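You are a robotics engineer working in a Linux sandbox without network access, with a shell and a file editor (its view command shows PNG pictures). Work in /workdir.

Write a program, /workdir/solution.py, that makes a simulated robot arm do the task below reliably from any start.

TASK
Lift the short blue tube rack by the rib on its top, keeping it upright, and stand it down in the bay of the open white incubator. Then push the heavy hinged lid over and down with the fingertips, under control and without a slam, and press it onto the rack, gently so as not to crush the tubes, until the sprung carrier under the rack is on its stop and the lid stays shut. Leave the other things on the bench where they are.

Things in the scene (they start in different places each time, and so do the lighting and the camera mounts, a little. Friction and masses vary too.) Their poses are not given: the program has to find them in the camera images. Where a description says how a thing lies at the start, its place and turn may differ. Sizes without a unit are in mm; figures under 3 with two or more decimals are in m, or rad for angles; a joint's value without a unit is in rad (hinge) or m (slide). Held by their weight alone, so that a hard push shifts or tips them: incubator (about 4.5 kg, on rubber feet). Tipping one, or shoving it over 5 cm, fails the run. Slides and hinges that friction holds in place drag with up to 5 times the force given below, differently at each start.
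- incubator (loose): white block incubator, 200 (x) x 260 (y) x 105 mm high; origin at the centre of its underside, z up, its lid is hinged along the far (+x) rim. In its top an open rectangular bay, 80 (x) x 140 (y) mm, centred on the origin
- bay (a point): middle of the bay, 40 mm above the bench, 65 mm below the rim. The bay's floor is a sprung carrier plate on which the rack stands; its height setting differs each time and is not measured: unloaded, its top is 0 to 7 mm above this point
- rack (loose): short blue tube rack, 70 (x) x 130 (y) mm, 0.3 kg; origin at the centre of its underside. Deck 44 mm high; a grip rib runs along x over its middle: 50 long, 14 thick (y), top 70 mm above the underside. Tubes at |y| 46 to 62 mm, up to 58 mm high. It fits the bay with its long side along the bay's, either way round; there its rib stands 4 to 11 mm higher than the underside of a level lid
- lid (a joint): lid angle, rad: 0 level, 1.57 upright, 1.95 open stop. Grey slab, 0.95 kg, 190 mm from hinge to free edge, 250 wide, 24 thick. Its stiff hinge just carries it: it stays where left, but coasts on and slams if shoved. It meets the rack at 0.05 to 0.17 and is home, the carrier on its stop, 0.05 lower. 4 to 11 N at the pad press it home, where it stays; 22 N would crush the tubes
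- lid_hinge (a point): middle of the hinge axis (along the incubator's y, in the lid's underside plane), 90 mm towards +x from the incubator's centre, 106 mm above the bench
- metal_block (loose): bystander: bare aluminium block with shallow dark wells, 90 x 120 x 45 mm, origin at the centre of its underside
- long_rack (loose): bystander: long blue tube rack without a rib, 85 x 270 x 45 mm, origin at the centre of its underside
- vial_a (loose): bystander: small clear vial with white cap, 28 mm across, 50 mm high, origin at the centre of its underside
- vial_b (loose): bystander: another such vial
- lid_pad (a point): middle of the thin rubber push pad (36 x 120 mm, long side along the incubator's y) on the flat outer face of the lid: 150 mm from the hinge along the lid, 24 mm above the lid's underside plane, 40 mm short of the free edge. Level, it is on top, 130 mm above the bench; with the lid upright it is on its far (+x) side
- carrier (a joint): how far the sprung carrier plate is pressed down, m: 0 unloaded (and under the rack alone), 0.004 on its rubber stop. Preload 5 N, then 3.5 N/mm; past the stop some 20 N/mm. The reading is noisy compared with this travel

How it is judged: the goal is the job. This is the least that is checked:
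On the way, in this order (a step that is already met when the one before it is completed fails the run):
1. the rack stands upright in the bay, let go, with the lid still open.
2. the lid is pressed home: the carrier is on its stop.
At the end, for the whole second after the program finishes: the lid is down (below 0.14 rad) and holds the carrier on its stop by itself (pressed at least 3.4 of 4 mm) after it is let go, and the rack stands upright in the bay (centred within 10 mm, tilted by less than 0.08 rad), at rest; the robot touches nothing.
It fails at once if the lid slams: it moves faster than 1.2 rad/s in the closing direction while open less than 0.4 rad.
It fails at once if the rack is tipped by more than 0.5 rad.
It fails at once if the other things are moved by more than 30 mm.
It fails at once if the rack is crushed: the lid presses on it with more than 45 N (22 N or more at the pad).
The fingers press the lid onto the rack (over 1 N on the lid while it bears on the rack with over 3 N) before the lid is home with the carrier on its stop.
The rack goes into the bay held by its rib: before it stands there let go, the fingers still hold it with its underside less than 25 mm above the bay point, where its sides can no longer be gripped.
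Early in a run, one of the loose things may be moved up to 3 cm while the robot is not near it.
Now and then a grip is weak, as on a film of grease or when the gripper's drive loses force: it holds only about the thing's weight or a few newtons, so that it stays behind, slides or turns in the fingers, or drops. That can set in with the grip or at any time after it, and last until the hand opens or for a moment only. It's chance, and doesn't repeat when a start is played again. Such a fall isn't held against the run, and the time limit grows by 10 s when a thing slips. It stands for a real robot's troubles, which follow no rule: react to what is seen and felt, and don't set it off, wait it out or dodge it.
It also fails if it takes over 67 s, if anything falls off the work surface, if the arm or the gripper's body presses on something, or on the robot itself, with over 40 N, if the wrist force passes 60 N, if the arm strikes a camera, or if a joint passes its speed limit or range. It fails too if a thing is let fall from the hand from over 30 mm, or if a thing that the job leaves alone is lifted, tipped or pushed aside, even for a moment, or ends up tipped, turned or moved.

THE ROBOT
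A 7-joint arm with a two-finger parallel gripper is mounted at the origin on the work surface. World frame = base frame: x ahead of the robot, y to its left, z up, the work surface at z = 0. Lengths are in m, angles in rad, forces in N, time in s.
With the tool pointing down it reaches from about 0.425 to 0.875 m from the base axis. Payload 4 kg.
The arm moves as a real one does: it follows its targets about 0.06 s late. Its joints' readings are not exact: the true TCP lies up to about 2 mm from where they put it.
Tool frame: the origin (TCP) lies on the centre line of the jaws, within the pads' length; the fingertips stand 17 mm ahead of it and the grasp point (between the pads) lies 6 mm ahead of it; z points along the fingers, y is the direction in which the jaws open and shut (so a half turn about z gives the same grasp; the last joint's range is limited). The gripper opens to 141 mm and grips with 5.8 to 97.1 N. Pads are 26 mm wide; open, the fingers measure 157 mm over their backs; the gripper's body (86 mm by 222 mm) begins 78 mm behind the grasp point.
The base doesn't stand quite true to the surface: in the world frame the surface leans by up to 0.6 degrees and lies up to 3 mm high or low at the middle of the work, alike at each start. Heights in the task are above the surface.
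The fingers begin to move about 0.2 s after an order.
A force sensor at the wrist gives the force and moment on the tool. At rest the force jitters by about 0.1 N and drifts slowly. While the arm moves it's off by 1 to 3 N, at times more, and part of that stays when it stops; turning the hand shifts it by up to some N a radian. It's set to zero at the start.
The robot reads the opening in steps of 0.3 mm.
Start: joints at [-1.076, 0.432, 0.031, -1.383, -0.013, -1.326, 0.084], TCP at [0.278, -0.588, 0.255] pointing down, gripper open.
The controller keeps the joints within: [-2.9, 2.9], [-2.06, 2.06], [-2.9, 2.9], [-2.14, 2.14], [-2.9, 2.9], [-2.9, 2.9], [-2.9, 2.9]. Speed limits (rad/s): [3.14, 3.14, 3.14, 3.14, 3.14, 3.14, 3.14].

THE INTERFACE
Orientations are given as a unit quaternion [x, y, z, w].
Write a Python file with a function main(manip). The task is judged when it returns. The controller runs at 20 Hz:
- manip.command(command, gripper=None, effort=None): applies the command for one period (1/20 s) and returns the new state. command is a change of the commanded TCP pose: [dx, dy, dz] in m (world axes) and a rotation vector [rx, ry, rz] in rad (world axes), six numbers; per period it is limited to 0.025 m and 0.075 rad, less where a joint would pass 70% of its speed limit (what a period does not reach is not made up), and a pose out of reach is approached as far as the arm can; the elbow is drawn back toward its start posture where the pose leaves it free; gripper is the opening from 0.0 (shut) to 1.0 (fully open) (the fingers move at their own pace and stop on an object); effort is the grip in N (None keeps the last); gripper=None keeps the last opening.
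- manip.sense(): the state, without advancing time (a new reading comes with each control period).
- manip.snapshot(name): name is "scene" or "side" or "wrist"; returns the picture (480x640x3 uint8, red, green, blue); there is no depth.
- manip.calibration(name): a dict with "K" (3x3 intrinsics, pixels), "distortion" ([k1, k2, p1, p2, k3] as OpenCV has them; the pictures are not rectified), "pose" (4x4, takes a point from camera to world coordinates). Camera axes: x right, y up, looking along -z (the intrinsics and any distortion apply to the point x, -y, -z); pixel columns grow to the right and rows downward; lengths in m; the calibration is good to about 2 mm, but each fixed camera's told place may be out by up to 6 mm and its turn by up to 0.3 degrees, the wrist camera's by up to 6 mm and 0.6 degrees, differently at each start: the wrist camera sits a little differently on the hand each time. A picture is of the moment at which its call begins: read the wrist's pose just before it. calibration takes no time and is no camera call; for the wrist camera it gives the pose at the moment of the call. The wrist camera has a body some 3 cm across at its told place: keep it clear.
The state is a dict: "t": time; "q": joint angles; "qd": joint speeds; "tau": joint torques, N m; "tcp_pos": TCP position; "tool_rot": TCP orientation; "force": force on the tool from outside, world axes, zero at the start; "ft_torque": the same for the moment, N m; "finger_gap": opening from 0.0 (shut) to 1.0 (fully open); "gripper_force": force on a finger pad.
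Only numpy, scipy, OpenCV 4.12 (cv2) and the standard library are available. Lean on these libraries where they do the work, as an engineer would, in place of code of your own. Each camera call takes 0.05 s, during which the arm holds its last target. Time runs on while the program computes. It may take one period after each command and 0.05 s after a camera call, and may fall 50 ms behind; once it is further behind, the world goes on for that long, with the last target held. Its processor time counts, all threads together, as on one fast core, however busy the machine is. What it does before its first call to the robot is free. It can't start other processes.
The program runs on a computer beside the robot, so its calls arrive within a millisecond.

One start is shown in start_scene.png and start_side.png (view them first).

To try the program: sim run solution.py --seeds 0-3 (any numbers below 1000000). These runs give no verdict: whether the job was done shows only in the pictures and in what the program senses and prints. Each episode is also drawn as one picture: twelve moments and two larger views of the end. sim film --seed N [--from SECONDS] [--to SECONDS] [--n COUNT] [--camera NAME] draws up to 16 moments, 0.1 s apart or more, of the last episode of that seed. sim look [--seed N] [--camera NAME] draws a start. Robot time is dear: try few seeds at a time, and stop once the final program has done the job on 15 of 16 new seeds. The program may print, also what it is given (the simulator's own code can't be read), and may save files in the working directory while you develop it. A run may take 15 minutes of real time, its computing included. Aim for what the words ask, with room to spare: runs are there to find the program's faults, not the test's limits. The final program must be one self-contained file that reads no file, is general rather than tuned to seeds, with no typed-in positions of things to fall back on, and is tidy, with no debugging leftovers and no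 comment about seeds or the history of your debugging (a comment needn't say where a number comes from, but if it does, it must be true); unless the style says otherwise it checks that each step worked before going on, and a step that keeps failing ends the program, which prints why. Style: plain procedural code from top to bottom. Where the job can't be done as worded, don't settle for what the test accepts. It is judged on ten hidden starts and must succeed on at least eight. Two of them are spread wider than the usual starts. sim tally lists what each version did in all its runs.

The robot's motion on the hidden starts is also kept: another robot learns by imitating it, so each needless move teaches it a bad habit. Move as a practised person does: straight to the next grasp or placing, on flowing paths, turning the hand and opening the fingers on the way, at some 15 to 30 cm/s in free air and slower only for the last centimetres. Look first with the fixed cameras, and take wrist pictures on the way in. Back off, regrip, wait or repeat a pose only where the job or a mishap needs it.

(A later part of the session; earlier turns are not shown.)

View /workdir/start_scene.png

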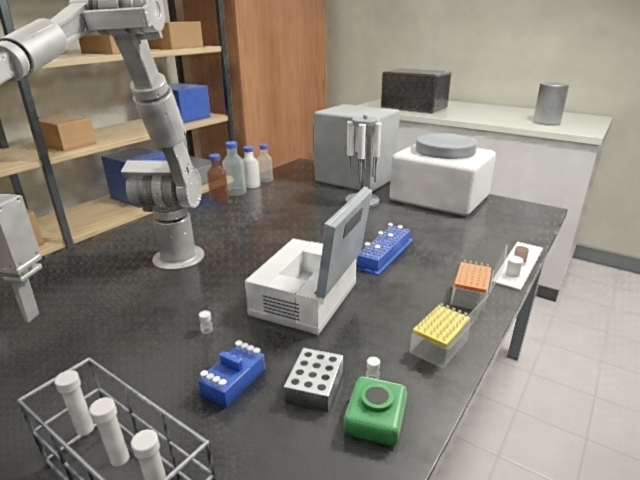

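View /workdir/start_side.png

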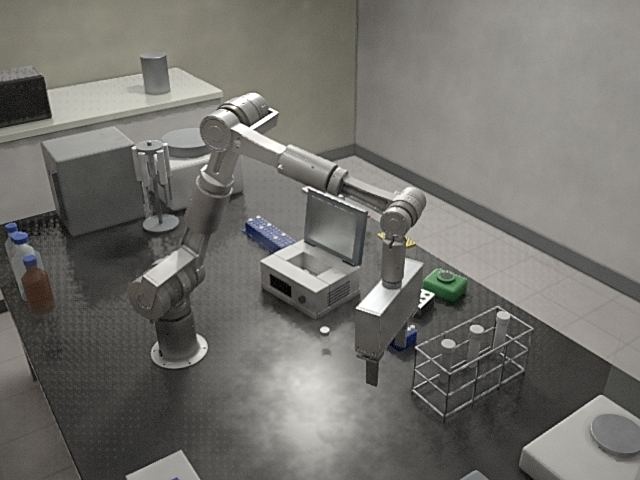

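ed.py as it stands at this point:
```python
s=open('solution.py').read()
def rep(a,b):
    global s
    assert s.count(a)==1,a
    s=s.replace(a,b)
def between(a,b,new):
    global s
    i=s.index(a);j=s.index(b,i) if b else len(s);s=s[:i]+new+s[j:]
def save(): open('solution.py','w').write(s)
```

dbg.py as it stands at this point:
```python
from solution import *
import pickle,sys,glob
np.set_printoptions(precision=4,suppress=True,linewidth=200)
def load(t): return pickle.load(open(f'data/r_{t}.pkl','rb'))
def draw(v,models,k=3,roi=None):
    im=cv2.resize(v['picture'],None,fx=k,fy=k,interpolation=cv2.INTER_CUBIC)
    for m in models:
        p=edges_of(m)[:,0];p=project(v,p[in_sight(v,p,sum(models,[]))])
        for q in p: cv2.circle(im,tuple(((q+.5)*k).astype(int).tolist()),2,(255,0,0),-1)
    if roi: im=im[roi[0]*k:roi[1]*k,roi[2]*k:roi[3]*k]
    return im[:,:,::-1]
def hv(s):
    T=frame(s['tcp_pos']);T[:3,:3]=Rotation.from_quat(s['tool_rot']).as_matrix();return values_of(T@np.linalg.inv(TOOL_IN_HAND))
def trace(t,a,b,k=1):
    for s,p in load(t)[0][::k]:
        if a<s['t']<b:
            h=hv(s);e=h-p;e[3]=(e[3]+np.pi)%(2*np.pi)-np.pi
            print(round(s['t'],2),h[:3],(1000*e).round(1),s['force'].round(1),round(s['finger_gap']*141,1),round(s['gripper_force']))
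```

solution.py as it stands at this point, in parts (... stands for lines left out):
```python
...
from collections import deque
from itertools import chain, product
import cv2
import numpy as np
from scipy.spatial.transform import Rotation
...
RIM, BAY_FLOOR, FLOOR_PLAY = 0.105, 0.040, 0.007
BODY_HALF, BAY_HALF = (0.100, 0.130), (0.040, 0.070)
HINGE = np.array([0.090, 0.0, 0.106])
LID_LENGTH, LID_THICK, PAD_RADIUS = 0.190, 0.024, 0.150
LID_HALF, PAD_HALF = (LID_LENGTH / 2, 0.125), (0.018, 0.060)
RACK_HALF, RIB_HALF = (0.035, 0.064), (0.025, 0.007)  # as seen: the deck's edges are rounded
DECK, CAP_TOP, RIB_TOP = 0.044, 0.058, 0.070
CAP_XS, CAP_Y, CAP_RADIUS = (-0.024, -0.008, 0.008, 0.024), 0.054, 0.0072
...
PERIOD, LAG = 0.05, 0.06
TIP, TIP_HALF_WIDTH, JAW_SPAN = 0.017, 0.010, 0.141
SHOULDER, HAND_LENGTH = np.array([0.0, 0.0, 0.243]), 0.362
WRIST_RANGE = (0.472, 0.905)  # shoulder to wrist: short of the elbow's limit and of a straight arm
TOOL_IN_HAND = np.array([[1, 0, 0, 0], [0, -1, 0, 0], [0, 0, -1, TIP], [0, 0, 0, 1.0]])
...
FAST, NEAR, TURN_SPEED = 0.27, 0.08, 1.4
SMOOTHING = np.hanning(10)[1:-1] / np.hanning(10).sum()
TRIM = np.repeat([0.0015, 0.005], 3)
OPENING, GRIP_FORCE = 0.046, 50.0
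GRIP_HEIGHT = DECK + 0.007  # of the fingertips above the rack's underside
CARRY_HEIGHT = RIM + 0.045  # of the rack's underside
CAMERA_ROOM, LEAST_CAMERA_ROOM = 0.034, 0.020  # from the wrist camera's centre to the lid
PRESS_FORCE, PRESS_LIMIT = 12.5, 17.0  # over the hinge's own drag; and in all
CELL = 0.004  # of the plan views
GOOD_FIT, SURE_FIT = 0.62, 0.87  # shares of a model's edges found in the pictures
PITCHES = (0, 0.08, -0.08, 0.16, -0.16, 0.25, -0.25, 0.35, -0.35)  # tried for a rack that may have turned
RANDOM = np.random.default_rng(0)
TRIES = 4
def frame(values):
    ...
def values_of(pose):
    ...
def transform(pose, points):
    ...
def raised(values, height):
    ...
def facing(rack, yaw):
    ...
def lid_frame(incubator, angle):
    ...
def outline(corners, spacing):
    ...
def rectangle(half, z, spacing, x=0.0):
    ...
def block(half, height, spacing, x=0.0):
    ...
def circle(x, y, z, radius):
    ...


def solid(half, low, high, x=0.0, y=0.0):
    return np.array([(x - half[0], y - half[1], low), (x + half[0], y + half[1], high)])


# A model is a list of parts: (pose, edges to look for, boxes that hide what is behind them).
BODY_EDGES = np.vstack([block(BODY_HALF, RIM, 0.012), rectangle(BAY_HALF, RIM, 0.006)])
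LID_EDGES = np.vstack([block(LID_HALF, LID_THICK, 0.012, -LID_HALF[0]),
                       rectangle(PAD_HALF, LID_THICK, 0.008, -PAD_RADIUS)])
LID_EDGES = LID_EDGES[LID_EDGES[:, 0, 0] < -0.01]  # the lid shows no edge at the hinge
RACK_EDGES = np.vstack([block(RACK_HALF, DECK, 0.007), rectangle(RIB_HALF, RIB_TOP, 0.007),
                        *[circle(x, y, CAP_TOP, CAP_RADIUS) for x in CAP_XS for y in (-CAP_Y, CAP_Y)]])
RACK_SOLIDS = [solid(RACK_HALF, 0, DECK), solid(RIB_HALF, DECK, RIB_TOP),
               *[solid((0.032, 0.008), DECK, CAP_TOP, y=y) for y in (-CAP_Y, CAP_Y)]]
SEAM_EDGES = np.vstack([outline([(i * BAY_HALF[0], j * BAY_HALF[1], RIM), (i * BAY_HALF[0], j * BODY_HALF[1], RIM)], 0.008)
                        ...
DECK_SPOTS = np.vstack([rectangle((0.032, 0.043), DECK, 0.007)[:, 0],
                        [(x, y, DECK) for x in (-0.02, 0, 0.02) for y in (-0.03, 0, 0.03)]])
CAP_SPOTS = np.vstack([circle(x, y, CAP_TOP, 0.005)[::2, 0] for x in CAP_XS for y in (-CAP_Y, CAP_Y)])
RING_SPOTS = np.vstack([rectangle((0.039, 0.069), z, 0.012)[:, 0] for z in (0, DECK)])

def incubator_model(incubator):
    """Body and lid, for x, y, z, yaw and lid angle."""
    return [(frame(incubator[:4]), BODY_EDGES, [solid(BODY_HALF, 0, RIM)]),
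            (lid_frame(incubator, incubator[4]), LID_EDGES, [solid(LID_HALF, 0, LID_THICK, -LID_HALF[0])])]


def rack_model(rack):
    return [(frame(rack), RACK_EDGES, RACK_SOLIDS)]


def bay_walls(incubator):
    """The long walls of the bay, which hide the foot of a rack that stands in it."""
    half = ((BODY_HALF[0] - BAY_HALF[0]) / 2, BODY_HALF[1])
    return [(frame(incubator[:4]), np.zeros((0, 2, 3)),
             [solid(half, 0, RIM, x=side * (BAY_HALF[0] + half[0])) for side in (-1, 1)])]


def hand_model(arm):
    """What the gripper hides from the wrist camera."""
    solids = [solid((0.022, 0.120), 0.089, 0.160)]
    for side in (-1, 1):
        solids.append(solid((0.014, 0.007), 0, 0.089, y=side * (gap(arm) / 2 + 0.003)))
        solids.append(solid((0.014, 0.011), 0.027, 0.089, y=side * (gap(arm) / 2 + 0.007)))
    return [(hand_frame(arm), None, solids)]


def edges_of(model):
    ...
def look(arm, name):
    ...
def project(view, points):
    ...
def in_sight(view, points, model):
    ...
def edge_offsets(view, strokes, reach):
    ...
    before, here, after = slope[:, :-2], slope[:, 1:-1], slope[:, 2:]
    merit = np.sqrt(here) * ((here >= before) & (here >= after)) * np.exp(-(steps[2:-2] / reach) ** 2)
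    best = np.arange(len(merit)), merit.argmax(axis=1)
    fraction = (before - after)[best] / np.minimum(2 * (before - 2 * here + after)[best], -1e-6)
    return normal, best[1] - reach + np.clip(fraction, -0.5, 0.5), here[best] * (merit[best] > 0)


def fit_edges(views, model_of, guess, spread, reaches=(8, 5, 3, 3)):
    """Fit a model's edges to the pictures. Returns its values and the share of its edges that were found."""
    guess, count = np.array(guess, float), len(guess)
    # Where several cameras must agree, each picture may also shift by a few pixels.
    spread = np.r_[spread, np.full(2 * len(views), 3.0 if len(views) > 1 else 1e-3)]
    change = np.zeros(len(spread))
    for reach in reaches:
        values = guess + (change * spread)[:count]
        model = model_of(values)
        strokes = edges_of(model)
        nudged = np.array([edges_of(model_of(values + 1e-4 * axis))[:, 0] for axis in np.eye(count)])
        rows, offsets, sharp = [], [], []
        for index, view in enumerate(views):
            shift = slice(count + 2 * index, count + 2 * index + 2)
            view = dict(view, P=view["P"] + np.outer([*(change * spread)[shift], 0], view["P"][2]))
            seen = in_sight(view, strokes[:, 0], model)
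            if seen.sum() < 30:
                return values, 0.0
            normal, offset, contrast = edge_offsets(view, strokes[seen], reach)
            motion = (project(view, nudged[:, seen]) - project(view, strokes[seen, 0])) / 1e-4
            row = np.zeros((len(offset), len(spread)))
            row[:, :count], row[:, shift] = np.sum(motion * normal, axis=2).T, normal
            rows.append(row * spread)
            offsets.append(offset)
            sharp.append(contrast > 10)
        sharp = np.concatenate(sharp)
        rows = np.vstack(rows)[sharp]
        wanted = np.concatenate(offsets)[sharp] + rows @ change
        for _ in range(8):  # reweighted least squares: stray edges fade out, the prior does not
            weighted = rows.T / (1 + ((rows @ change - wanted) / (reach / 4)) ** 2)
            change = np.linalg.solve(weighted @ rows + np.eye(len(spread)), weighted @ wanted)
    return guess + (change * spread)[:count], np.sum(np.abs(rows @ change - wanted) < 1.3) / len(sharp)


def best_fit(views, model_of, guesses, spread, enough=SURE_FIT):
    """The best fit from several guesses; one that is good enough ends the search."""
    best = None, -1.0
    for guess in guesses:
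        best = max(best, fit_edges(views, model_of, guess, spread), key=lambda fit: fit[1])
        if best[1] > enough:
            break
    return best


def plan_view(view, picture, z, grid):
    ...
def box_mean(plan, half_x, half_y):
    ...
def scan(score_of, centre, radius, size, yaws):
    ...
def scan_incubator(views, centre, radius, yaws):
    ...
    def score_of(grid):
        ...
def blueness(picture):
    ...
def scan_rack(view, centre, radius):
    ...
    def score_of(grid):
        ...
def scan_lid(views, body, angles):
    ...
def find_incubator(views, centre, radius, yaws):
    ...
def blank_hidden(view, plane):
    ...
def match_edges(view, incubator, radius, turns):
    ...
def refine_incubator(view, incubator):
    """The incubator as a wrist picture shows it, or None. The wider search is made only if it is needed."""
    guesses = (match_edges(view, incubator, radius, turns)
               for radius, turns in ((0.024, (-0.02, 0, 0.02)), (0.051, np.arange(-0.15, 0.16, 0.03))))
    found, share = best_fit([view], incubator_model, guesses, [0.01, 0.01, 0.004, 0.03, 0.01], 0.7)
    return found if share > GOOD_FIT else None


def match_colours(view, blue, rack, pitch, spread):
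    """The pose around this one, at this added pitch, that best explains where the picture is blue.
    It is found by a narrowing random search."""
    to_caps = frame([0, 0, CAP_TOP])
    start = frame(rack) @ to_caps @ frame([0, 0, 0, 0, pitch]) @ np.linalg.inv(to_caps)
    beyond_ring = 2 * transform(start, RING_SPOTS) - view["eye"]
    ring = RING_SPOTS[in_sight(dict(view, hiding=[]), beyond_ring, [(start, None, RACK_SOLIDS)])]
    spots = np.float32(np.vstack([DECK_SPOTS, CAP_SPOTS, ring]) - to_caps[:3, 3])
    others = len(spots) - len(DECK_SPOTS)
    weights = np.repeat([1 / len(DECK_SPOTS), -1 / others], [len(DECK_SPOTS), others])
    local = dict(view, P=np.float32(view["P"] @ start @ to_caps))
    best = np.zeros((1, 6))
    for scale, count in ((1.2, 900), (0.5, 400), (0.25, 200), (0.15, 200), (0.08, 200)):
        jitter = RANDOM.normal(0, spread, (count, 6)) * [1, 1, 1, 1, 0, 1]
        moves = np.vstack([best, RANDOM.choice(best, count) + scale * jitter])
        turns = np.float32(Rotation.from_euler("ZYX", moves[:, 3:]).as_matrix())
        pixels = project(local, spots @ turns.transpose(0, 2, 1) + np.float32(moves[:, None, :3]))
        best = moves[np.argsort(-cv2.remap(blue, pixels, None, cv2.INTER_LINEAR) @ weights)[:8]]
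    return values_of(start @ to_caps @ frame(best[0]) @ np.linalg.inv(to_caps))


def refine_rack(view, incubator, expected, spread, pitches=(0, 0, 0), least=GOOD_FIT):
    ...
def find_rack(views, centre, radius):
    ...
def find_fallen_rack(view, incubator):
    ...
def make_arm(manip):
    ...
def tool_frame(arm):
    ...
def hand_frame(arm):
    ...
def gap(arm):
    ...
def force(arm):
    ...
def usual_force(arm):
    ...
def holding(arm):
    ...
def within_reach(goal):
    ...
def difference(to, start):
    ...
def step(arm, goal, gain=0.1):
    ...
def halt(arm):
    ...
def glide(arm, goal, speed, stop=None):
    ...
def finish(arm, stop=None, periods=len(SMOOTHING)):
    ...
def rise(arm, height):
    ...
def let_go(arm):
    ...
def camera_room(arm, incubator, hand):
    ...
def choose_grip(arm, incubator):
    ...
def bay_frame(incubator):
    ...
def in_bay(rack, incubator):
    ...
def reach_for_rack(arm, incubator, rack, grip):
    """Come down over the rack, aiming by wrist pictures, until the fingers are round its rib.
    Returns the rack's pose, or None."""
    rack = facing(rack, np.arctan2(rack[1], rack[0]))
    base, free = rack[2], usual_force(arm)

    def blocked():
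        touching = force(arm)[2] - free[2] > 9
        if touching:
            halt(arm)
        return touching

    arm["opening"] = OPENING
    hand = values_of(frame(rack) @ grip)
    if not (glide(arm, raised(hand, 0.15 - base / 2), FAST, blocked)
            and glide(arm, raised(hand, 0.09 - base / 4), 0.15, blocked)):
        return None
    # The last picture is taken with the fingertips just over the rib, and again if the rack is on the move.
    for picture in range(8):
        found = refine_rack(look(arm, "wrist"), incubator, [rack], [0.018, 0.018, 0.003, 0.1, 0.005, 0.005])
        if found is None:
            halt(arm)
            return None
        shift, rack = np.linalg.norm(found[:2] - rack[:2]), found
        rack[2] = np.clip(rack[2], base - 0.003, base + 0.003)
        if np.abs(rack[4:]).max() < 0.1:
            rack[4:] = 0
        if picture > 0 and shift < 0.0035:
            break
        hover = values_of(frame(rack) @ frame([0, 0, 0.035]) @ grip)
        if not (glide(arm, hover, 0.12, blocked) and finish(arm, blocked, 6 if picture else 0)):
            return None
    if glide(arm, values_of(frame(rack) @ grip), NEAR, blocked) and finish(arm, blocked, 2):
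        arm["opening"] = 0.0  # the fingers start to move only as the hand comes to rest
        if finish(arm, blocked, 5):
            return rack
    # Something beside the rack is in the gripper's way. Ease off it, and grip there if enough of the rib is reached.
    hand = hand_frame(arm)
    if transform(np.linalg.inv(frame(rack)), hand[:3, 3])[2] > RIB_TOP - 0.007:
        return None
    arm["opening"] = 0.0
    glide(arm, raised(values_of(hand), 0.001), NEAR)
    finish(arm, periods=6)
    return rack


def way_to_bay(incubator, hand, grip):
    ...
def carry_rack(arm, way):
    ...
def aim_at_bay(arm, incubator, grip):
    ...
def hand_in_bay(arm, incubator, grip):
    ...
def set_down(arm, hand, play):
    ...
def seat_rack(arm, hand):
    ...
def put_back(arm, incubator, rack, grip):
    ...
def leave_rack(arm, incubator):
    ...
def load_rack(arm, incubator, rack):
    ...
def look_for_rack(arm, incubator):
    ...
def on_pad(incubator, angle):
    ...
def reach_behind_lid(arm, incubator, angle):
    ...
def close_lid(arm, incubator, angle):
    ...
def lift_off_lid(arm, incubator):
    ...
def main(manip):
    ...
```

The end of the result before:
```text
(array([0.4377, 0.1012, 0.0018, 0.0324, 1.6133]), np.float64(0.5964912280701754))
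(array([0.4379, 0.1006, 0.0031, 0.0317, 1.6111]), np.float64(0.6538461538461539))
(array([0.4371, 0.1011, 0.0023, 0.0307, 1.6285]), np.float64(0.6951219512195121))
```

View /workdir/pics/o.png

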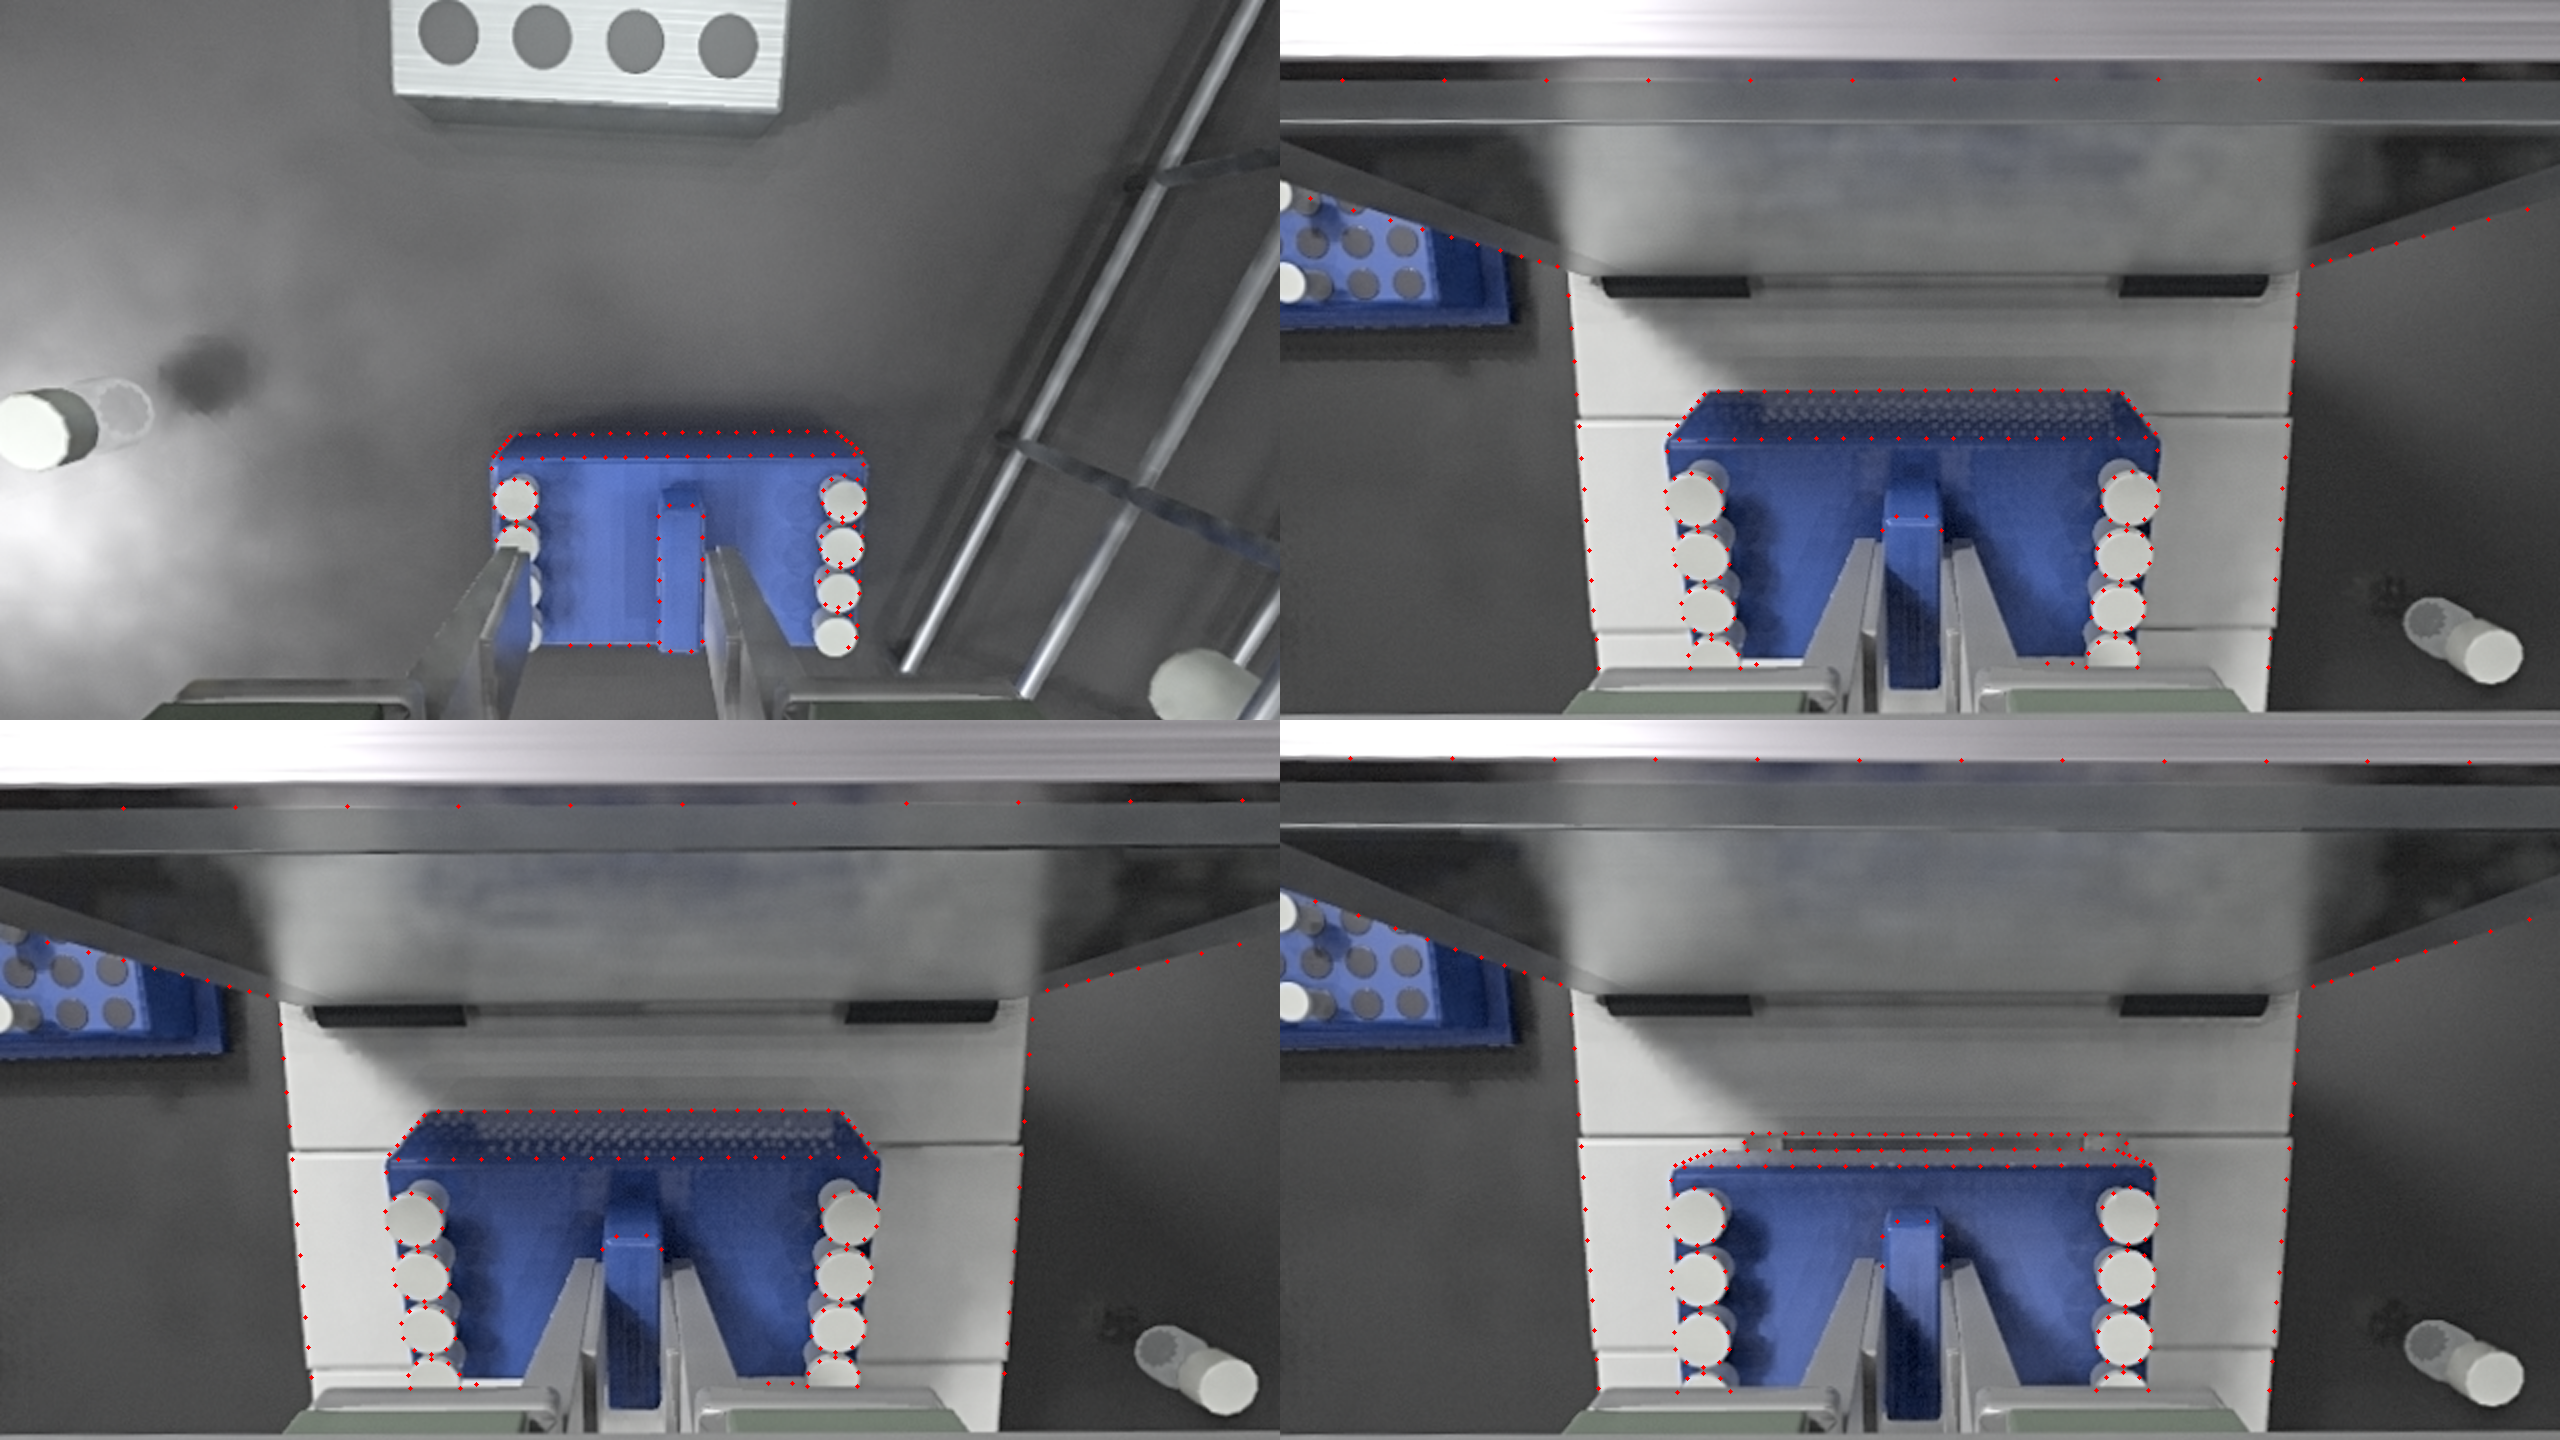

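```bash
cd /workdir; python3 - <<'E'
from ed import *
rep('''def rack_model(rack):''','''def top_model(incubator):
    """The incubator as seen from close above: the seams in its top count, the lid only hides things."""
    (body, edges, solids), (lid, _, lid_solids) = incubator_model(incubator)
    return [(body, np.vstack([edges, SEAM_EDGES]), solids), (lid, NO_EDGES, lid_solids)]


def rack_model(rack):''')
rep("np.zeros((0, 2, 3)),\n             [solid","NO_EDGES, [solid")
rep("BODY_EDGES = np","NO_EDGES = np.zeros((0, 2, 3))\nBODY_EDGES = np")
rep("(hand_frame(arm), None, solids)","(hand_frame(arm), NO_EDGES, solids)")
rep("(start, None, RACK_SOLIDS)","(start, NO_EDGES, RACK_SOLIDS)")
rep("reaches=(8, 5, 3, 3)):","reaches=(8, 5, 3, 3), tolerance=1.3):")
rep("wanted) < 1.3)","wanted) < tolerance)")
rep("enough=SURE_FIT):","enough=SURE_FIT, tolerance=1.3):")
rep("fit_edges(views, model_of, guess, spread), key","fit_edges(views, model_of, guess, spread, tolerance=tolerance), key")
rep("best_fit([view], incubator_model, guesses, [0.01, 0.01, 0.004, 0.03, 0.01], 0.7)","best_fit([view], top_model, guesses, [0.01, 0.01, 0.004, 0.03, 0.01], enough=0.75, tolerance=2.0)")
between("    for picture in range(8):","    if glide(arm, values_of(frame(rack) @ grip), NEAR",'''    hovering = False
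    for _ in range(6):
        found = refine_rack(look(arm, "wrist"), incubator, [rack], [0.018, 0.018, 0.003, 0.1, 0.005, 0.005])
        if found is None:
            if not finish(arm, blocked, 6):
                return None
            continue
        shift, rack = np.linalg.norm(found[:2] - rack[:2]), found
        rack[2] = np.clip(rack[2], base - 0.003, base + 0.003)
        if np.abs(rack[4:]).max() < 0.1:
            rack[4:] = 0
        if hovering and shift < 0.0035:
            break
        hover = values_of(frame(rack) @ frame([0, 0, 0.035]) @ grip)
        if not (glide(arm, hover, 0.12, blocked) and finish(arm, blocked, 6 if hovering else 0)):
            return None
        hovering = True
    else:
        return None
''')
save()
E
cat > t12.py <<'E'
from dbg import *
import time
rng=np.random.default_rng(1)
for t in sys.argv[1:]:
    L,S,E=load(t);B=[e for e in E if e[0]=='best_fit']
    for k,(n,t0,t1,i,r) in enumerate(B[:-1]):
        if r[0] is not None and len(r[0])==5:
            v=S[i-1][2];v=dict(v,hiding=v['hiding']+rack_model(B[k-1][4][0]));sp=[.01,.01,.004,.03,.01]
            f=fit_edges([v],top_model,r[0],sp,tolerance=2)
            wrong=[fit_edges([v],top_model,r[0]+d,sp,tolerance=2) for d in rng.uniform(-1,1,(40,5))*[.04,.04,0,.05,0]]
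            w=max([x[1] for x in wrong if abs(x[0]-f[0])[:2].max()>.003])
            er=[]
            for j in range(12):
                g=refine_incubator(v,f[0]+rng.uniform(-1,1,5)*[.04,.04,.004,.06,.015]);er.append(np.full(5,9) if g is None else g-f[0])
            print(t,(f[0]-r[0])*1e3,round(f[1],2),'worst wrong',round(w,2),abs(np.array(er)).max(0))
E
OMP_NUM_THREADS=1 python3 t12.py 83c83 144fa db540 3f791
```

```text
83c83 [ 0.101  -0.1905  1.1125  7.3743  0.    ] 0.94 worst wrong 0.6 [0.0004 0.0002 0.0005 0.0133 0.0143]
144fa [-0.1653 -0.0504 -0.0658 -4.3933  0.    ] 0.94 worst wrong 0.66 [0.     0.     0.0002 0.0127 0.0125]
db540 [-0.0355  0.201   0.3592 -4.2726  0.    ] 0.95 worst wrong 0.7 [0.0004 0.     0.0002 0.0082 0.0147]
3f791 [-1.8517  0.3733  1.0547  3.334   0.    ] 0.96 worst wrong 0.67 [9. 9. 9. 9. 9.]
3f791 [-1.8942  0.9289 -0.2088  3.7204  0.    ] 0.9 worst wrong 0.58 [9. 9. 9. 9. 9.]
3f791 [-1.5608 -0.1305 -0.6891  3.9852  0.    ] 0.89 worst wrong 0.66 [0.0005 0.0001 0.0029 0.0113 0.0147]
```

```bash
cd /workdir; python3 - <<'E'
from ed import *
rep('''enough=0.75, tolerance=2.0)
    return found if share > GOOD_FIT else None''','''enough=0.8, tolerance=2.0)
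    return found if share > 0.75 else None''')
save()
E
cat solution.py hook.py > dev.py; sim run dev.py --seeds 4-9 > out.txt; grep -E "seed|peaks|tag|Done|Stop|Try|Press|aim_at|best_fit|choose" out.txt | sed -E 's/array|np.float64//g'; sed -n '/^# -* moving/,$p' solution.py
```

```text
seed 4: ran (17.46 s, 0.51 s of it while the program computed)
  peaks (forces smoothed over 0.04 s; joint_speed as a share of its limit): {'wrist_N': 14.65, 'joint_speed': 0.56}
    tag e0eb1
     0.29- 0.29 choose_grip 0.0
     2.34- 2.40 best_fit (([ 0.4911, -0.2047, -0.0041,  0.7518,  0.0058, -0.0059]), (0.8538011695906432))
     2.95- 2.95 best_fit (([ 0.4908, -0.2045, -0.0035,  0.7499,  0.0074,  0.0039]), (0.9300699300699301))
     6.70- 6.86 best_fit (([ 0.4752,  0.1604,  0.1467, -0.1591,  0.0124, -0.0021]), (0.8))
     6.86- 6.86 best_fit (([ 0.4829,  0.1604, -0.003 , -0.1531,  1.7573]), (0.9176470588235294))
     6.65- 6.86 aim_at_bay (([ 0.4829,  0.1604, -0.003 , -0.1531,  1.7573]), ([ 0.0021,  0.0016,  0.0514, -0.0031, -0.011 ,  0.0005]))
     9.61- 9.66 best_fit (([ 0.4841,  0.1602,  0.0394, -0.1501, -0.0033, -0.0017]), (0.8058252427184466))
    16.11-16.16 best_fit (([ 0.4809,  0.1613, -0.0071, -0.1611,  0.0306]), (0.7777777777777778))
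    Done: the rack is in the bay and the lid stays down at 0.03 rad.
seed 5: ran (16.98 s, 0.43 s of it while the program computed)
  peaks (forces smoothed over 0.04 s; joint_speed as a share of its limit): {'wrist_N': 13.53, 'joint_speed': 0.4}
    tag 9c828
     0.28- 0.28 choose_grip -0.06999999999999984
     1.68- 1.73 best_fit (([ 0.4321, -0.3884, -0.0011, -0.9221,  0.0033,  0.0068]), (0.810126582278481))
     2.23- 2.23 best_fit (([ 0.4317, -0.3891, -0.0007, -0.9211,  0.0008,  0.0021]), (0.8955223880597015))
     6.48- 6.63 best_fit (([ 0.5806,  0.0855,  0.1459, -0.0878,  0.0093, -0.0037]), (0.8333333333333334))
     6.63- 6.63 best_fit (([ 0.5847,  0.0812, -0.0014, -0.0967,  1.617 ]), (0.925))
     6.43- 6.63 aim_at_bay (([ 0.5847,  0.0812, -0.0014, -0.0967,  1.617 ]), ([ 0.    ,  0.0029,  0.051 ,  0.0016, -0.0771,  0.0035]))
     9.33- 9.33 best_fit (([ 0.5854,  0.0806,  0.0415, -0.1   , -0.0016,  0.0013]), (0.883495145631068))
    15.63-15.68 best_fit (([ 0.5826,  0.0814, -0.0042, -0.0901,  0.0108]), (0.7088607594936709))
    Done: the rack is in the bay and the lid stays down at 0.01 rad.
seed 6: ran (17.18 s, 0.33 s of it while the program computed)
  peaks (forces smoothed over 0.04 s; joint_speed as a share of its limit): {'wrist_N': 14.45, 'joint_speed': 0.39}
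    tag 8b354
     0.28- 0.28 choose_grip 0.0
     2.17- 2.23 best_fit (([ 0.5557, -0.308 ,  0.0052, -0.9894,  0.0014, -0.0052]), (0.8496732026143791))
     2.73- 2.78 best_fit (([ 0.5555, -0.3082,  0.0052, -0.9926,  0.0044,  0.0014]), (0.8636363636363636))
     6.48- 6.48 best_fit (([ 0.5162,  0.047 ,  0.1499, -0.0477,  0.0163,  0.0034]), (0.9032258064516129))
     6.48- 6.48 best_fit (([ 0.5106,  0.0433,  0.0061, -0.0483,  1.8403]), (0.9078947368421053))
     6.43- 6.48 aim_at_bay (([ 0.5106,  0.0433,  0.0061, -0.0483,  1.8403]), ([-0.0007,  0.0032,  0.0482, -0.0033, -0.0174, -0.0033]))
     9.13- 9.13 best_fit (([ 0.5124,  0.0441,  0.0506, -0.0527, -0.0041,  0.0186]), (0.9117647058823529))
    15.83-15.88 best_fit (([ 0.5097,  0.0437,  0.0026, -0.0461,  0.055 ]), (0.8125))
    Done: the rack is in the bay and the lid stays down at 0.06 rad.
seed 7: ran (16.63 s, 0.33 s of it while the program computed)
  peaks (forces smoothed over 0.04 s; joint_speed as a share of its limit): {'wrist_N': 14.31, 'joint_speed': 0.57}
    tag 4429e
     0.28- 0.28 choose_grip -0.010000000000000009
     2.27- 2.27 best_fit (([ 0.4862, -0.2286,  0.002 ,  0.9869,  0.0049, -0.0001]), (0.9459459459459459))
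     2.77- 2.77 best_fit (([ 0.4863, -0.2288,  0.0018,  0.9879,  0.0063, -0.0089]), (0.9708029197080292))
     6.67- 6.67 best_fit (([ 0.4942,  0.211 ,  0.1475, -0.1039,  0.016 , -0.0063]), (0.9047619047619048))
     6.67- 6.67 best_fit (([ 0.4907,  0.208 ,  0.001 , -0.1021,  1.6884]), (0.9746835443037974))
     6.62- 6.67 aim_at_bay (([ 0.4907,  0.208 ,  0.001 , -0.1021,  1.6884]), ([-0.0032,  0.    ,  0.05  , -0.0078, -0.0259,  0.0055]))
     9.18- 9.22 best_fit (([ 0.492 ,  0.2069,  0.0489, -0.1023, -0.0019, -0.0109]), (0.8867924528301887))
    15.28-15.33 best_fit (([ 0.4895,  0.2087, -0.0013, -0.1031,  0.0861]), (0.775))
    Done: the rack is in the bay and the lid stays down at 0.09 rad.
seed 8: ran (17.22 s, 0.33 s of it while the program computed)
  peaks (forces smoothed over 0.04 s; joint_speed as a share of its limit): {'wrist_N': 14.67, 'joint_speed': 0.45}
    tag 41a5d
     0.28- 0.28 choose_grip 0.0
     1.98- 2.02 best_fit (([ 0.5317, -0.3444,  0.001 ,  0.4627,  0.0018,  0.0003]), (0.8128654970760234))
     2.52- 2.58 best_fit (([ 0.5318, -0.344 ,  0.0019,  0.4617,  0.0023,  0.0008]), (0.8413793103448276))
     6.53- 6.53 best_fit (([ 0.4781,  0.1049,  0.1489,  0.118 ,  0.004 , -0.0039]), (0.8916666666666667))
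     6.53- 6.53 best_fit (([0.4798, 0.1101, 0.0023, 0.1181, 1.8276]), (0.927710843373494))
     6.47- 6.53 aim_at_bay (([0.4798, 0.1101, 0.0023, 0.1181, 1.8276]), ([ 0.0022, -0.0003,  0.0504,  0.0032, -0.0075,  0.0034]))
     9.12- 9.12 best_fit (([ 0.4814,  0.1102,  0.0463,  0.1165, -0.0028, -0.0008]), (0.9368421052631579))
    15.88-15.93 best_fit (([ 0.4785,  0.1099, -0.0003,  0.113 ,  0.0276]), (0.7721518987341772))
    Done: the rack is in the bay and the lid stays down at 0.03 rad.
seed 9: ran (17.07 s, 0.47 s of it while the program computed)
  peaks (forces smoothed over 0.04 s; joint_speed as a share of its limit): {'wrist_N': 14.55, 'joint_speed': 0.49}
    tag d9009
     0.32- 0.32 choose_grip 0.0
     2.32- 2.32 best_fit (([ 0.564 , -0.2707,  0.001 , -0.1642, -0.0006,  0.0054]), (0.9324324324324325))
     2.82- 2.82 best_fit (([ 0.5638, -0.2705,  0.002 , -0.1629, -0.0004,  0.0041]), (0.8992248062015504))
     6.72- 6.87 best_fit (([ 0.4454,  0.1458,  0.1479,  0.1151,  0.005 , -0.0015]), (0.8538461538461538))
     6.87- 6.87 best_fit (([0.4468, 0.1364, 0.0028, 0.1059, 1.7736]), (0.9634146341463414))
     6.67- 6.87 aim_at_bay (([0.4468, 0.1364, 0.0028, 0.1059, 1.7736]), ([-0.0001,  0.0039,  0.0498, -0.0023, -0.0057,  0.0019]))
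     9.42- 9.42 best_fit (([ 0.4478,  0.1364,  0.0503,  0.1018, -0.0042,  0.007 ]), (0.7788461538461539))
    15.72-15.77 best_fit (([0.4455, 0.1362, 0.0012, 0.1154, 0.063 ]), (0.759493670886076))
    Done: the rack is in the bay and the lid stays down at 0.06 rad.
seed 4 drawn, picture: /workdir/pics/film_36_4.png
seed 5 drawn, picture: /workdir/pics/film_36_5.png
seed 6 drawn, picture: /workdir/pics/film_36_6.png
seed 7 drawn, picture: /workdir/pics/film_36_7.png
seed 8 drawn, picture: /workdir/pics/film_36_8.png
seed 9 drawn, picture: /workdir/pics/film_36_9.png
# ---------------------------------------------------------------- moving

def make_arm(manip):
    """The arm's record: its last reading, recent goals, the poses last ordered, and recent forces."""
    arm = {"manip": manip, "state": manip.sense(), "opening": JAW_SPAN}
    hand = hand_frame(arm)
    arm["camera"] = transform(np.linalg.inv(hand), manip.calibration("wrist")["pose"][:3, 3])
    arm["goals"] = deque([values_of(hand)] * len(SMOOTHING), len(SMOOTHING))
    arm["ordered"] = deque([values_of(hand)] * 2, 2)
    arm["forces"] = deque([np.zeros(3)], 12)
    return arm


def tool_frame(arm):
    pose = frame(arm["state"]["tcp_pos"])
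    pose[:3, :3] = Rotation.from_quat(arm["state"]["tool_rot"]).as_matrix()
    return pose


def hand_frame(arm):
    return tool_frame(arm) @ np.linalg.inv(TOOL_IN_HAND)


def gap(arm):
    return arm["state"]["finger_gap"] * JAW_SPAN


def force(arm):
    return np.array(arm["state"]["force"])


def usual_force(arm):
    return np.median(arm["forces"], axis=0)


def holding(arm):
    return abs(gap(arm) - 2 * RIB_HALF[1]) < 0.004


def within_reach(goal):
    """The goal, pitched as little as is needed to keep the wrist within the elbow's range."""
    leans = np.linspace(-0.5, 0.5, 201)
    angles = np.tile(goal[3:], (len(leans), 1)) + np.outer(leans, [0, 1, 0])
    wrists = goal[:3] + Rotation.from_euler("ZYX", angles).apply([0, 0, HAND_LENGTH])
    spans = np.linalg.norm(wrists - SHOULDER, axis=1)
    cost = np.abs(spans - np.clip(spans, *WRIST_RANGE)) + 0.05 * np.abs(leans)
    return np.r_[goal[:3], angles[cost.argmin()]]


def difference(to, start):
    return np.r_[to[:3, 3] - start[:3, 3], Rotation.from_matrix(to[:3, :3] @ start[:3, :3].T).as_rotvec()]


def step(arm, goal, gain=0.1):
    """One period towards the goal. Blending the recent goals rounds corners, starts and stops."""
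    arm["goals"].append(within_reach(goal))
    pose = SMOOTHING @ np.array(arm["goals"])
    older, last, new = (frame(values) @ TOOL_IN_HAND for values in (*arm["ordered"], pose))
    # Orders are relative, so the arm drifts off them; what its lag does not explain is slowly trimmed away.
    drift = np.clip(difference(last, tool_frame(arm)) - LAG / PERIOD * difference(last, older), -TRIM, TRIM)
    arm["state"] = arm["manip"].command(difference(new, last) + gain * drift, arm["opening"] / JAW_SPAN, GRIP_FORCE)
    arm["ordered"].append(pose)
    arm["forces"].append(force(arm))


def halt(arm):
    arm["goals"].extend([SMOOTHING @ np.array(arm["goals"])] * len(SMOOTHING))


def glide(arm, goal, speed, stop=None):
    """Head straight for the goal and flow on into the next move. False if stop() ended it."""
    start = arm["goals"][-1]
    way = within_reach(goal) - start
    way[3] = (way[3] + np.pi) % (2 * np.pi) - np.pi
    duration = max(np.linalg.norm(way[:3]) / speed, np.linalg.norm(way[3:]) / TURN_SPEED)
    count = max(1, round(duration / PERIOD))
    for index in range(1, count + 1):
        step(arm, start + way * index / count)
        if stop and stop():
            return False
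    return True


def finish(arm, stop=None, periods=len(SMOOTHING)):
    """Let the hand run out to its last goal. False if stop() ended it."""
    for _ in range(periods):
        step(arm, arm["goals"][-1])
        if stop and stop():
            return False
    return True


def rise(arm, height):
    """Go straight up until the fingertips are at least at this height."""
    glide(arm, raised(arm["goals"][-1], max(height - arm["goals"][-1][2], 0)), FAST)


def let_go(arm):
    arm["opening"] = OPENING
    finish(arm, lambda: gap(arm) > 2 * RIB_HALF[1] + 0.008, 20)


# ---------------------------------------------------------------- the job

def camera_room(arm, incubator, hand):
    """How far the wrist camera is in front of the open lid with the hand at this pose."""
    return -transform(np.linalg.inv(lid_frame(incubator, incubator[4])) @ frame(hand), arm["camera"])[2]


def choose_grip(arm, incubator):
    """The hand's pose on the rack: over the rib, leaning away from the lid if the camera needs the room."""
    for lean in np.arange(0, -0.25, -0.01):
        grip = frame([0, 0, GRIP_HEIGHT, 0, lean])
        hand = values_of(bay_frame(incubator) @ grip)
        if camera_room(arm, incubator, hand) > CAMERA_ROOM or within_reach(hand)[4] > hand[4] + 1e-3:
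            break
    return grip


def bay_frame(incubator):
    """The rack's pose in the bay, with the carrier at its middle setting."""
    return frame(incubator[:4]) @ frame([0, 0, BAY_FLOOR + FLOOR_PLAY / 2])


def in_bay(rack, incubator):
    x, y, z, _, pitch, roll = values_of(np.linalg.inv(bay_frame(incubator)) @ frame(rack))
    return max(abs(x), abs(y)) < 0.01 and z < 0.014 and np.hypot(pitch, roll) < 0.08


def reach_for_rack(arm, incubator, rack, grip):
    """Come down over the rack, aiming by wrist pictures, until the fingers are round its rib.
    Returns the rack's pose, or None."""
    rack = facing(rack, np.arctan2(rack[1], rack[0]))
    base, free = rack[2], usual_force(arm)

    def blocked():
        touching = force(arm)[2] - free[2] > 9
        if touching:
            halt(arm)
        return touching

    arm["opening"] = OPENING
    hand = values_of(frame(rack) @ grip)
    if not (glide(arm, raised(hand, 0.15 - base / 2), FAST, blocked)
            and glide(arm, raised(hand, 0.09 - base / 4), 0.15, blocked)):
        return None
    # The last picture is taken with the fingertips just over the rib, and again if the rack is on the move.
    hovering = False
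    for _ in range(6):
        found = refine_rack(look(arm, "wrist"), incubator, [rack], [0.018, 0.018, 0.003, 0.1, 0.005, 0.005])
        if found is None:
            if not finish(arm, blocked, 6):
                return None
            continue
        shift, rack = np.linalg.norm(found[:2] - rack[:2]), found
        rack[2] = np.clip(rack[2], base - 0.003, base + 0.003)
        if np.abs(rack[4:]).max() < 0.1:
            rack[4:] = 0
        if hovering and shift < 0.0035:
            break
        hover = values_of(frame(rack) @ frame([0, 0, 0.035]) @ grip)
        if not (glide(arm, hover, 0.12, blocked) and finish(arm, blocked, 6 if hovering else 0)):
            return None
        hovering = True
    else:
        return None
    if glide(arm, values_of(frame(rack) @ grip), NEAR, blocked) and finish(arm, blocked, 2):
        arm["opening"] = 0.0  # the fingers start to move only as the hand comes to rest
        if finish(arm, blocked, 5):
            return rack
    # Something beside the rack is in the gripper's way. Ease off it, and grip there if enough of the rib is reached.
    hand = hand_frame(arm)
    if transform(np.linalg.inv(frame(rack)), hand[:3, 3])[2] > RIB_TOP - 0.007:
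        return None
    arm["opening"] = 0.0
    glide(arm, raised(values_of(hand), 0.001), NEAR)
    finish(arm, periods=6)
    return rack


def way_to_bay(incubator, hand, grip):
    """Hand poses that lift the rack from this one and bring it in from the side, past the lid, over the bay."""
    y = transform(np.linalg.inv(frame(incubator[:4])), hand[:3])[1]
    lift = CARRY_HEIGHT if abs(y) < 0.3 else 0.09
    way = [raised(hand, max(lift + GRIP_HEIGHT - hand[2], 0.02))]
    for distance in (0.25, 0.05, 0.0):
        if abs(y) >= distance:
            way.append(values_of(frame(incubator[:4]) @ frame([0, np.sign(y) * distance, CARRY_HEIGHT]) @ grip))
    return way


def carry_rack(arm, way):
    """Follow the way, gently at both ends. False if the rack is lost."""
    goals = [raised(arm["goals"][-1], 0.012), *way]
    speeds = [NEAR] + [0.24] * (len(way) - 1) + [0.13]
    return all(glide(arm, goal, speed, lambda: not holding(arm)) for goal, speed in zip(goals, speeds))


def aim_at_bay(arm, incubator, grip):
    """The incubator and the hand's true pose on the rack, or None. Both come from one wrist picture,
    so that the camera's mounting error drops out."""
    for _ in range(2):
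        view = look(arm, "wrist")
        expected = values_of(view["hand"] @ np.linalg.inv(grip))
        rack = refine_rack(view, incubator, [expected], [0.008, 0.004, 0.007, 0.01, 0.04, 0.005], PITCHES)
        if rack is not None:
            found = refine_incubator(dict(view, hiding=view["hiding"] + rack_model(rack)), incubator)
            if found is not None:
                return found, np.linalg.inv(frame(rack)) @ view["hand"]
        finish(arm)
    return None


def hand_in_bay(arm, incubator, grip):
    """The hand's pose with the rack in the bay, tilting the rack a little if the arm's reach or the camera's
    room asks for it. None if the rack has turned too far in the fingers for that."""
    for tilt in sorted(np.arange(-7, 8) * 0.01, key=abs):
        hand = values_of(bay_frame(incubator) @ frame([0, 0, DECK / 2, 0, tilt]) @ frame([0, 0, -DECK / 2]) @ grip)
        if abs(within_reach(hand)[4] - hand[4]) < 0.02 and camera_room(arm, incubator, hand) > LEAST_CAMERA_ROOM:
            return hand
    return None


def set_down(arm, hand, play):
    """Lower the rack until it is felt to stand, within play of the hand's given pose. False if it does not."""
    free = usual_force(arm)
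    touched = (not glide(arm, raised(hand, play), NEAR, lambda: force(arm)[2] - free[2] > 8 or not holding(arm))
               or not glide(arm, raised(hand, -play - 0.008), 0.018,
                            lambda: force(arm)[2] - usual_force(arm)[2] > 3.5 or not holding(arm)))
    halt(arm)
    return touched and hand_frame(arm)[2, 3] < hand[2] + play + 0.008


def seat_rack(arm, hand):
    """Line the rack up over the bay and lower it in. False if it catches on the rim or is lost on the way."""
    at_rim = raised(hand, RIM + 0.010 - BAY_FLOOR)
    if not glide(arm, at_rim, 0.06, lambda: not holding(arm)):
        return False
    if np.linalg.norm(hand_frame(arm)[:2, 3] - hand[:2]) > 0.005:
        finish(arm, lambda: np.linalg.norm(hand_frame(arm)[:2, 3] - hand[:2]) < 0.004, 12)
    return set_down(arm, hand, FLOOR_PLAY / 2 + 0.003)


def put_back(arm, incubator, rack, grip):
    """Stand the rack where it was picked up, so that it can be gripped afresh."""
    hand = values_of(frame(rack) @ grip)
    rise(arm, CARRY_HEIGHT + grip[2, 3])
    if carry_rack(arm, [*way_to_bay(incubator, hand, grip)[-2::-1], raised(hand, 0.035)]):
        set_down(arm, hand, 0.012)


def leave_rack(arm, incubator):
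    """Let go and rise, checking on the way that the rack stands in the bay."""
    let_go(arm)
    glide(arm, raised(arm["goals"][-1], 0.06), 0.13)
    expected = values_of(bay_frame(incubator))
    rack = refine_rack(look(arm, "wrist"), incubator, [expected], [0.004, 0.004, 0.004, 0.03, 0.005, 0.03])
    return rack is not None and in_bay(rack, incubator)


def load_rack(arm, incubator, rack):
    """One try at standing the rack in the bay. Returns the incubator's pose and what went wrong, if anything."""
    grip = choose_grip(arm, incubator)
    rack = reach_for_rack(arm, incubator, rack, grip)
    if rack is None:
        return incubator, "the fingers could not be brought round the rib"
    # While the fingers shut, see whether the incubator is still where it was.
    if rack[2] < BAY_FLOOR / 2:
        views = [look(arm, "scene"), look(arm, "side")]
        found = find_incubator(views, incubator, 0.048, incubator[3] + np.arange(-0.18, 0.19, 0.06))
        incubator = incubator if found is None else found
    finish(arm, lambda: arm["state"]["gripper_force"] > GRIP_FORCE / 2, 12)
    if not holding(arm):
        return incubator, "the fingers did not shut on the rib"

    if in_bay(rack, incubator):  # it fell in: seat it by hand
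        hand = arm["goals"][-1]
        glide(arm, raised(hand, 0.008), NEAR)
        finish(arm)
        seated = set_down(arm, hand, 0.004)
    else:
        seated = False
        carried = carry_rack(arm, way_to_bay(incubator, arm["goals"][-1], grip))
        for _ in range(2):
            carried = carried and glide(arm, raised(arm["goals"][-1], -0.01), 0.04, lambda: not holding(arm))
            aim = aim_at_bay(arm, incubator, grip) if carried else None
            if aim is None:
                break
            incubator, grip = aim
            hand = hand_in_bay(arm, incubator, grip)
            seated = hand is not None and seat_rack(arm, hand)
            if seated or hand is None:
                break
            rise(arm, CARRY_HEIGHT + grip[2, 3])
    if seated:
        return incubator, None if leave_rack(arm, incubator) else "the rack is not seen to stand in the bay"
    if not holding(arm):
        return incubator, "the rack slipped out of the fingers"
    put_back(arm, incubator, rack, grip)
    return incubator, "the rack could not be lined up with the bay"


def look_for_rack(arm, incubator):
    """After a mishap: open the fingers, draw the hand up and find the rack again. Returns its pose or None."""
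    let_go(arm)
    x, y, z, yaw, _, _ = arm["goals"][-1]
    rise(arm, 0.17)
    glide(arm, np.array([x, y, 0.2 if z < 0.15 else 0.26, yaw, 0, 0]), FAST)
    for _ in range(2):
        finish(arm)
        rack = find_fallen_rack(look(arm, "wrist"), incubator)
        if rack is None:
            rack = find_rack([look(arm, "scene"), look(arm, "side")], arm["goals"][-1], 0.4)
        if rack is not None:
            return rack
    return None


def on_pad(incubator, angle):
    """The hand's pose with the fingertips on the pad of the lid at this angle, leaning so that they lead."""
    lid = lid_frame(incubator, angle)
    pitch = np.interp(angle, [0.45, 1.6], [0.1, 0.4])
    hand = within_reach(np.r_[transform(lid, [-PAD_RADIUS, 0, LID_THICK]), incubator[3], pitch, 0])
    hand[:3] += TIP_HALF_WIDTH * abs(np.sin(angle - hand[4])) * lid[:3, 2]
    return hand


def reach_behind_lid(arm, incubator, angle):
    """Pass over the lid's free edge, shutting the fingers, and come down where the pad would be at this angle."""
    arm["opening"] = 0.0
    behind = on_pad(incubator, angle)
    edge = transform(lid_frame(incubator, incubator[4]), [-LID_LENGTH, 0, LID_THICK / 2])
    outward = frame(incubator[:4])[:3, 0]
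    rise(arm, 0.19)
    for distance, pitch in ((-0.035, behind[4] / 2), (0.05, behind[4])):
        glide(arm, np.r_[edge + distance * outward + [0, 0, 0.03], incubator[3], pitch, 0], FAST)
    glide(arm, behind, 0.15)


def close_lid(arm, incubator, angle):
    """Swing the lid down from this angle and press it home. Returns what went wrong, if anything."""
    free, first = usual_force(arm), angle
    # Slow where the fingers meet the lid, and again low down, where it would coast on.
    while angle > 0.25:
        angle -= PERIOD * min(np.interp(first - angle, [0.25, 0.5], [0.5, 1.1]),
                              np.interp(angle, [0.3, 0.55, 0.9], [0.25, 0.6, 1.1]))
        step(arm, on_pad(incubator, angle))
        if np.linalg.norm(force(arm) - free) > 30:
            halt(arm)
            return "the lid does not give way"
    # The first pushes measure the hinge's drag; the press is counted from that and slows as the force builds.
    drags = []
    while angle > -0.12:
        push = (force(arm) - free) @ lid_frame(incubator, angle)[:3, 2]
        if len(drags) < 8:
            drags.append(push)
        press = push - np.median(drags)
        if press > PRESS_FORCE or push > PRESS_LIMIT:
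            halt(arm)
            return None
        angle -= PERIOD * np.interp(press, [1.5, 6], [0.19, 0.035])
        step(arm, on_pad(incubator, angle), gain=0)
    return "the lid did not come to bear on the rack"


def lift_off_lid(arm, incubator):
    """Take the fingers off the lid. Returns the angle at which it stays, or None if it is not made out."""
    glide(arm, raised(arm["goals"][-1], 0.012), NEAR)
    glide(arm, raised(arm["goals"][-1], 0.055), 0.2)
    finish(arm)
    guesses = [[*incubator[:4], angle] for angle in np.arange(0, 0.4, 0.04)]
    found, share = best_fit([look(arm, "wrist")], incubator_model, guesses, [0.003, 0.003, 0.002, 0.01, 0.05])
    return found[4] if share > 0.4 else None


def main(manip):
    arm = make_arm(manip)
    ahead = np.array([0.55, 0.0])  # the searches cover the bench around this point in front of the arm
    for _ in range(TRIES):
        views = [look(arm, "scene"), look(arm, "side")]
        incubator = find_incubator(views, ahead, 0.32, np.arange(-0.72, 0.73, 0.06))
        rack = find_rack(views, ahead, 0.52)
        if incubator is not None and rack is not None:
            break
    else:
        print("Stopped: the", "incubator" if incubator is None else "rack", "is not found in the pictures.")
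        return

    for attempt in range(1, TRIES + 1):
        incubator, trouble = load_rack(arm, incubator, rack)
        if trouble is None:
            break
        print(f"Try {attempt}: {trouble}.")
        rack = look_for_rack(arm, incubator)
        if rack is None:
            print("Stopped: the rack is not found standing anywhere.")
            return
    else:
        print("Stopped: the rack could not be stood in the bay.")
        return

    angle = incubator[4] + 0.2
    reach_behind_lid(arm, incubator, angle)
    for attempt in range(1, 3):
        trouble = close_lid(arm, incubator, angle)
        if trouble is not None:
            rise(arm, RIM + LID_LENGTH + 0.04)
            finish(arm)
            print(f"Stopped: {trouble}.")
            return
        stays_at = lift_off_lid(arm, incubator)
        if stays_at is not None and stays_at < 0.15:
            print(f"Done: the rack is in the bay and the lid stays down at {stays_at:.2f} rad.")
            return
        print(f"Press {attempt}: the lid is not seen to stay down.")
        angle = 0.45
        if attempt == 1:
            glide(arm, on_pad(incubator, angle), NEAR)
    print("Stopped: the lid could not be pressed home.")
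```

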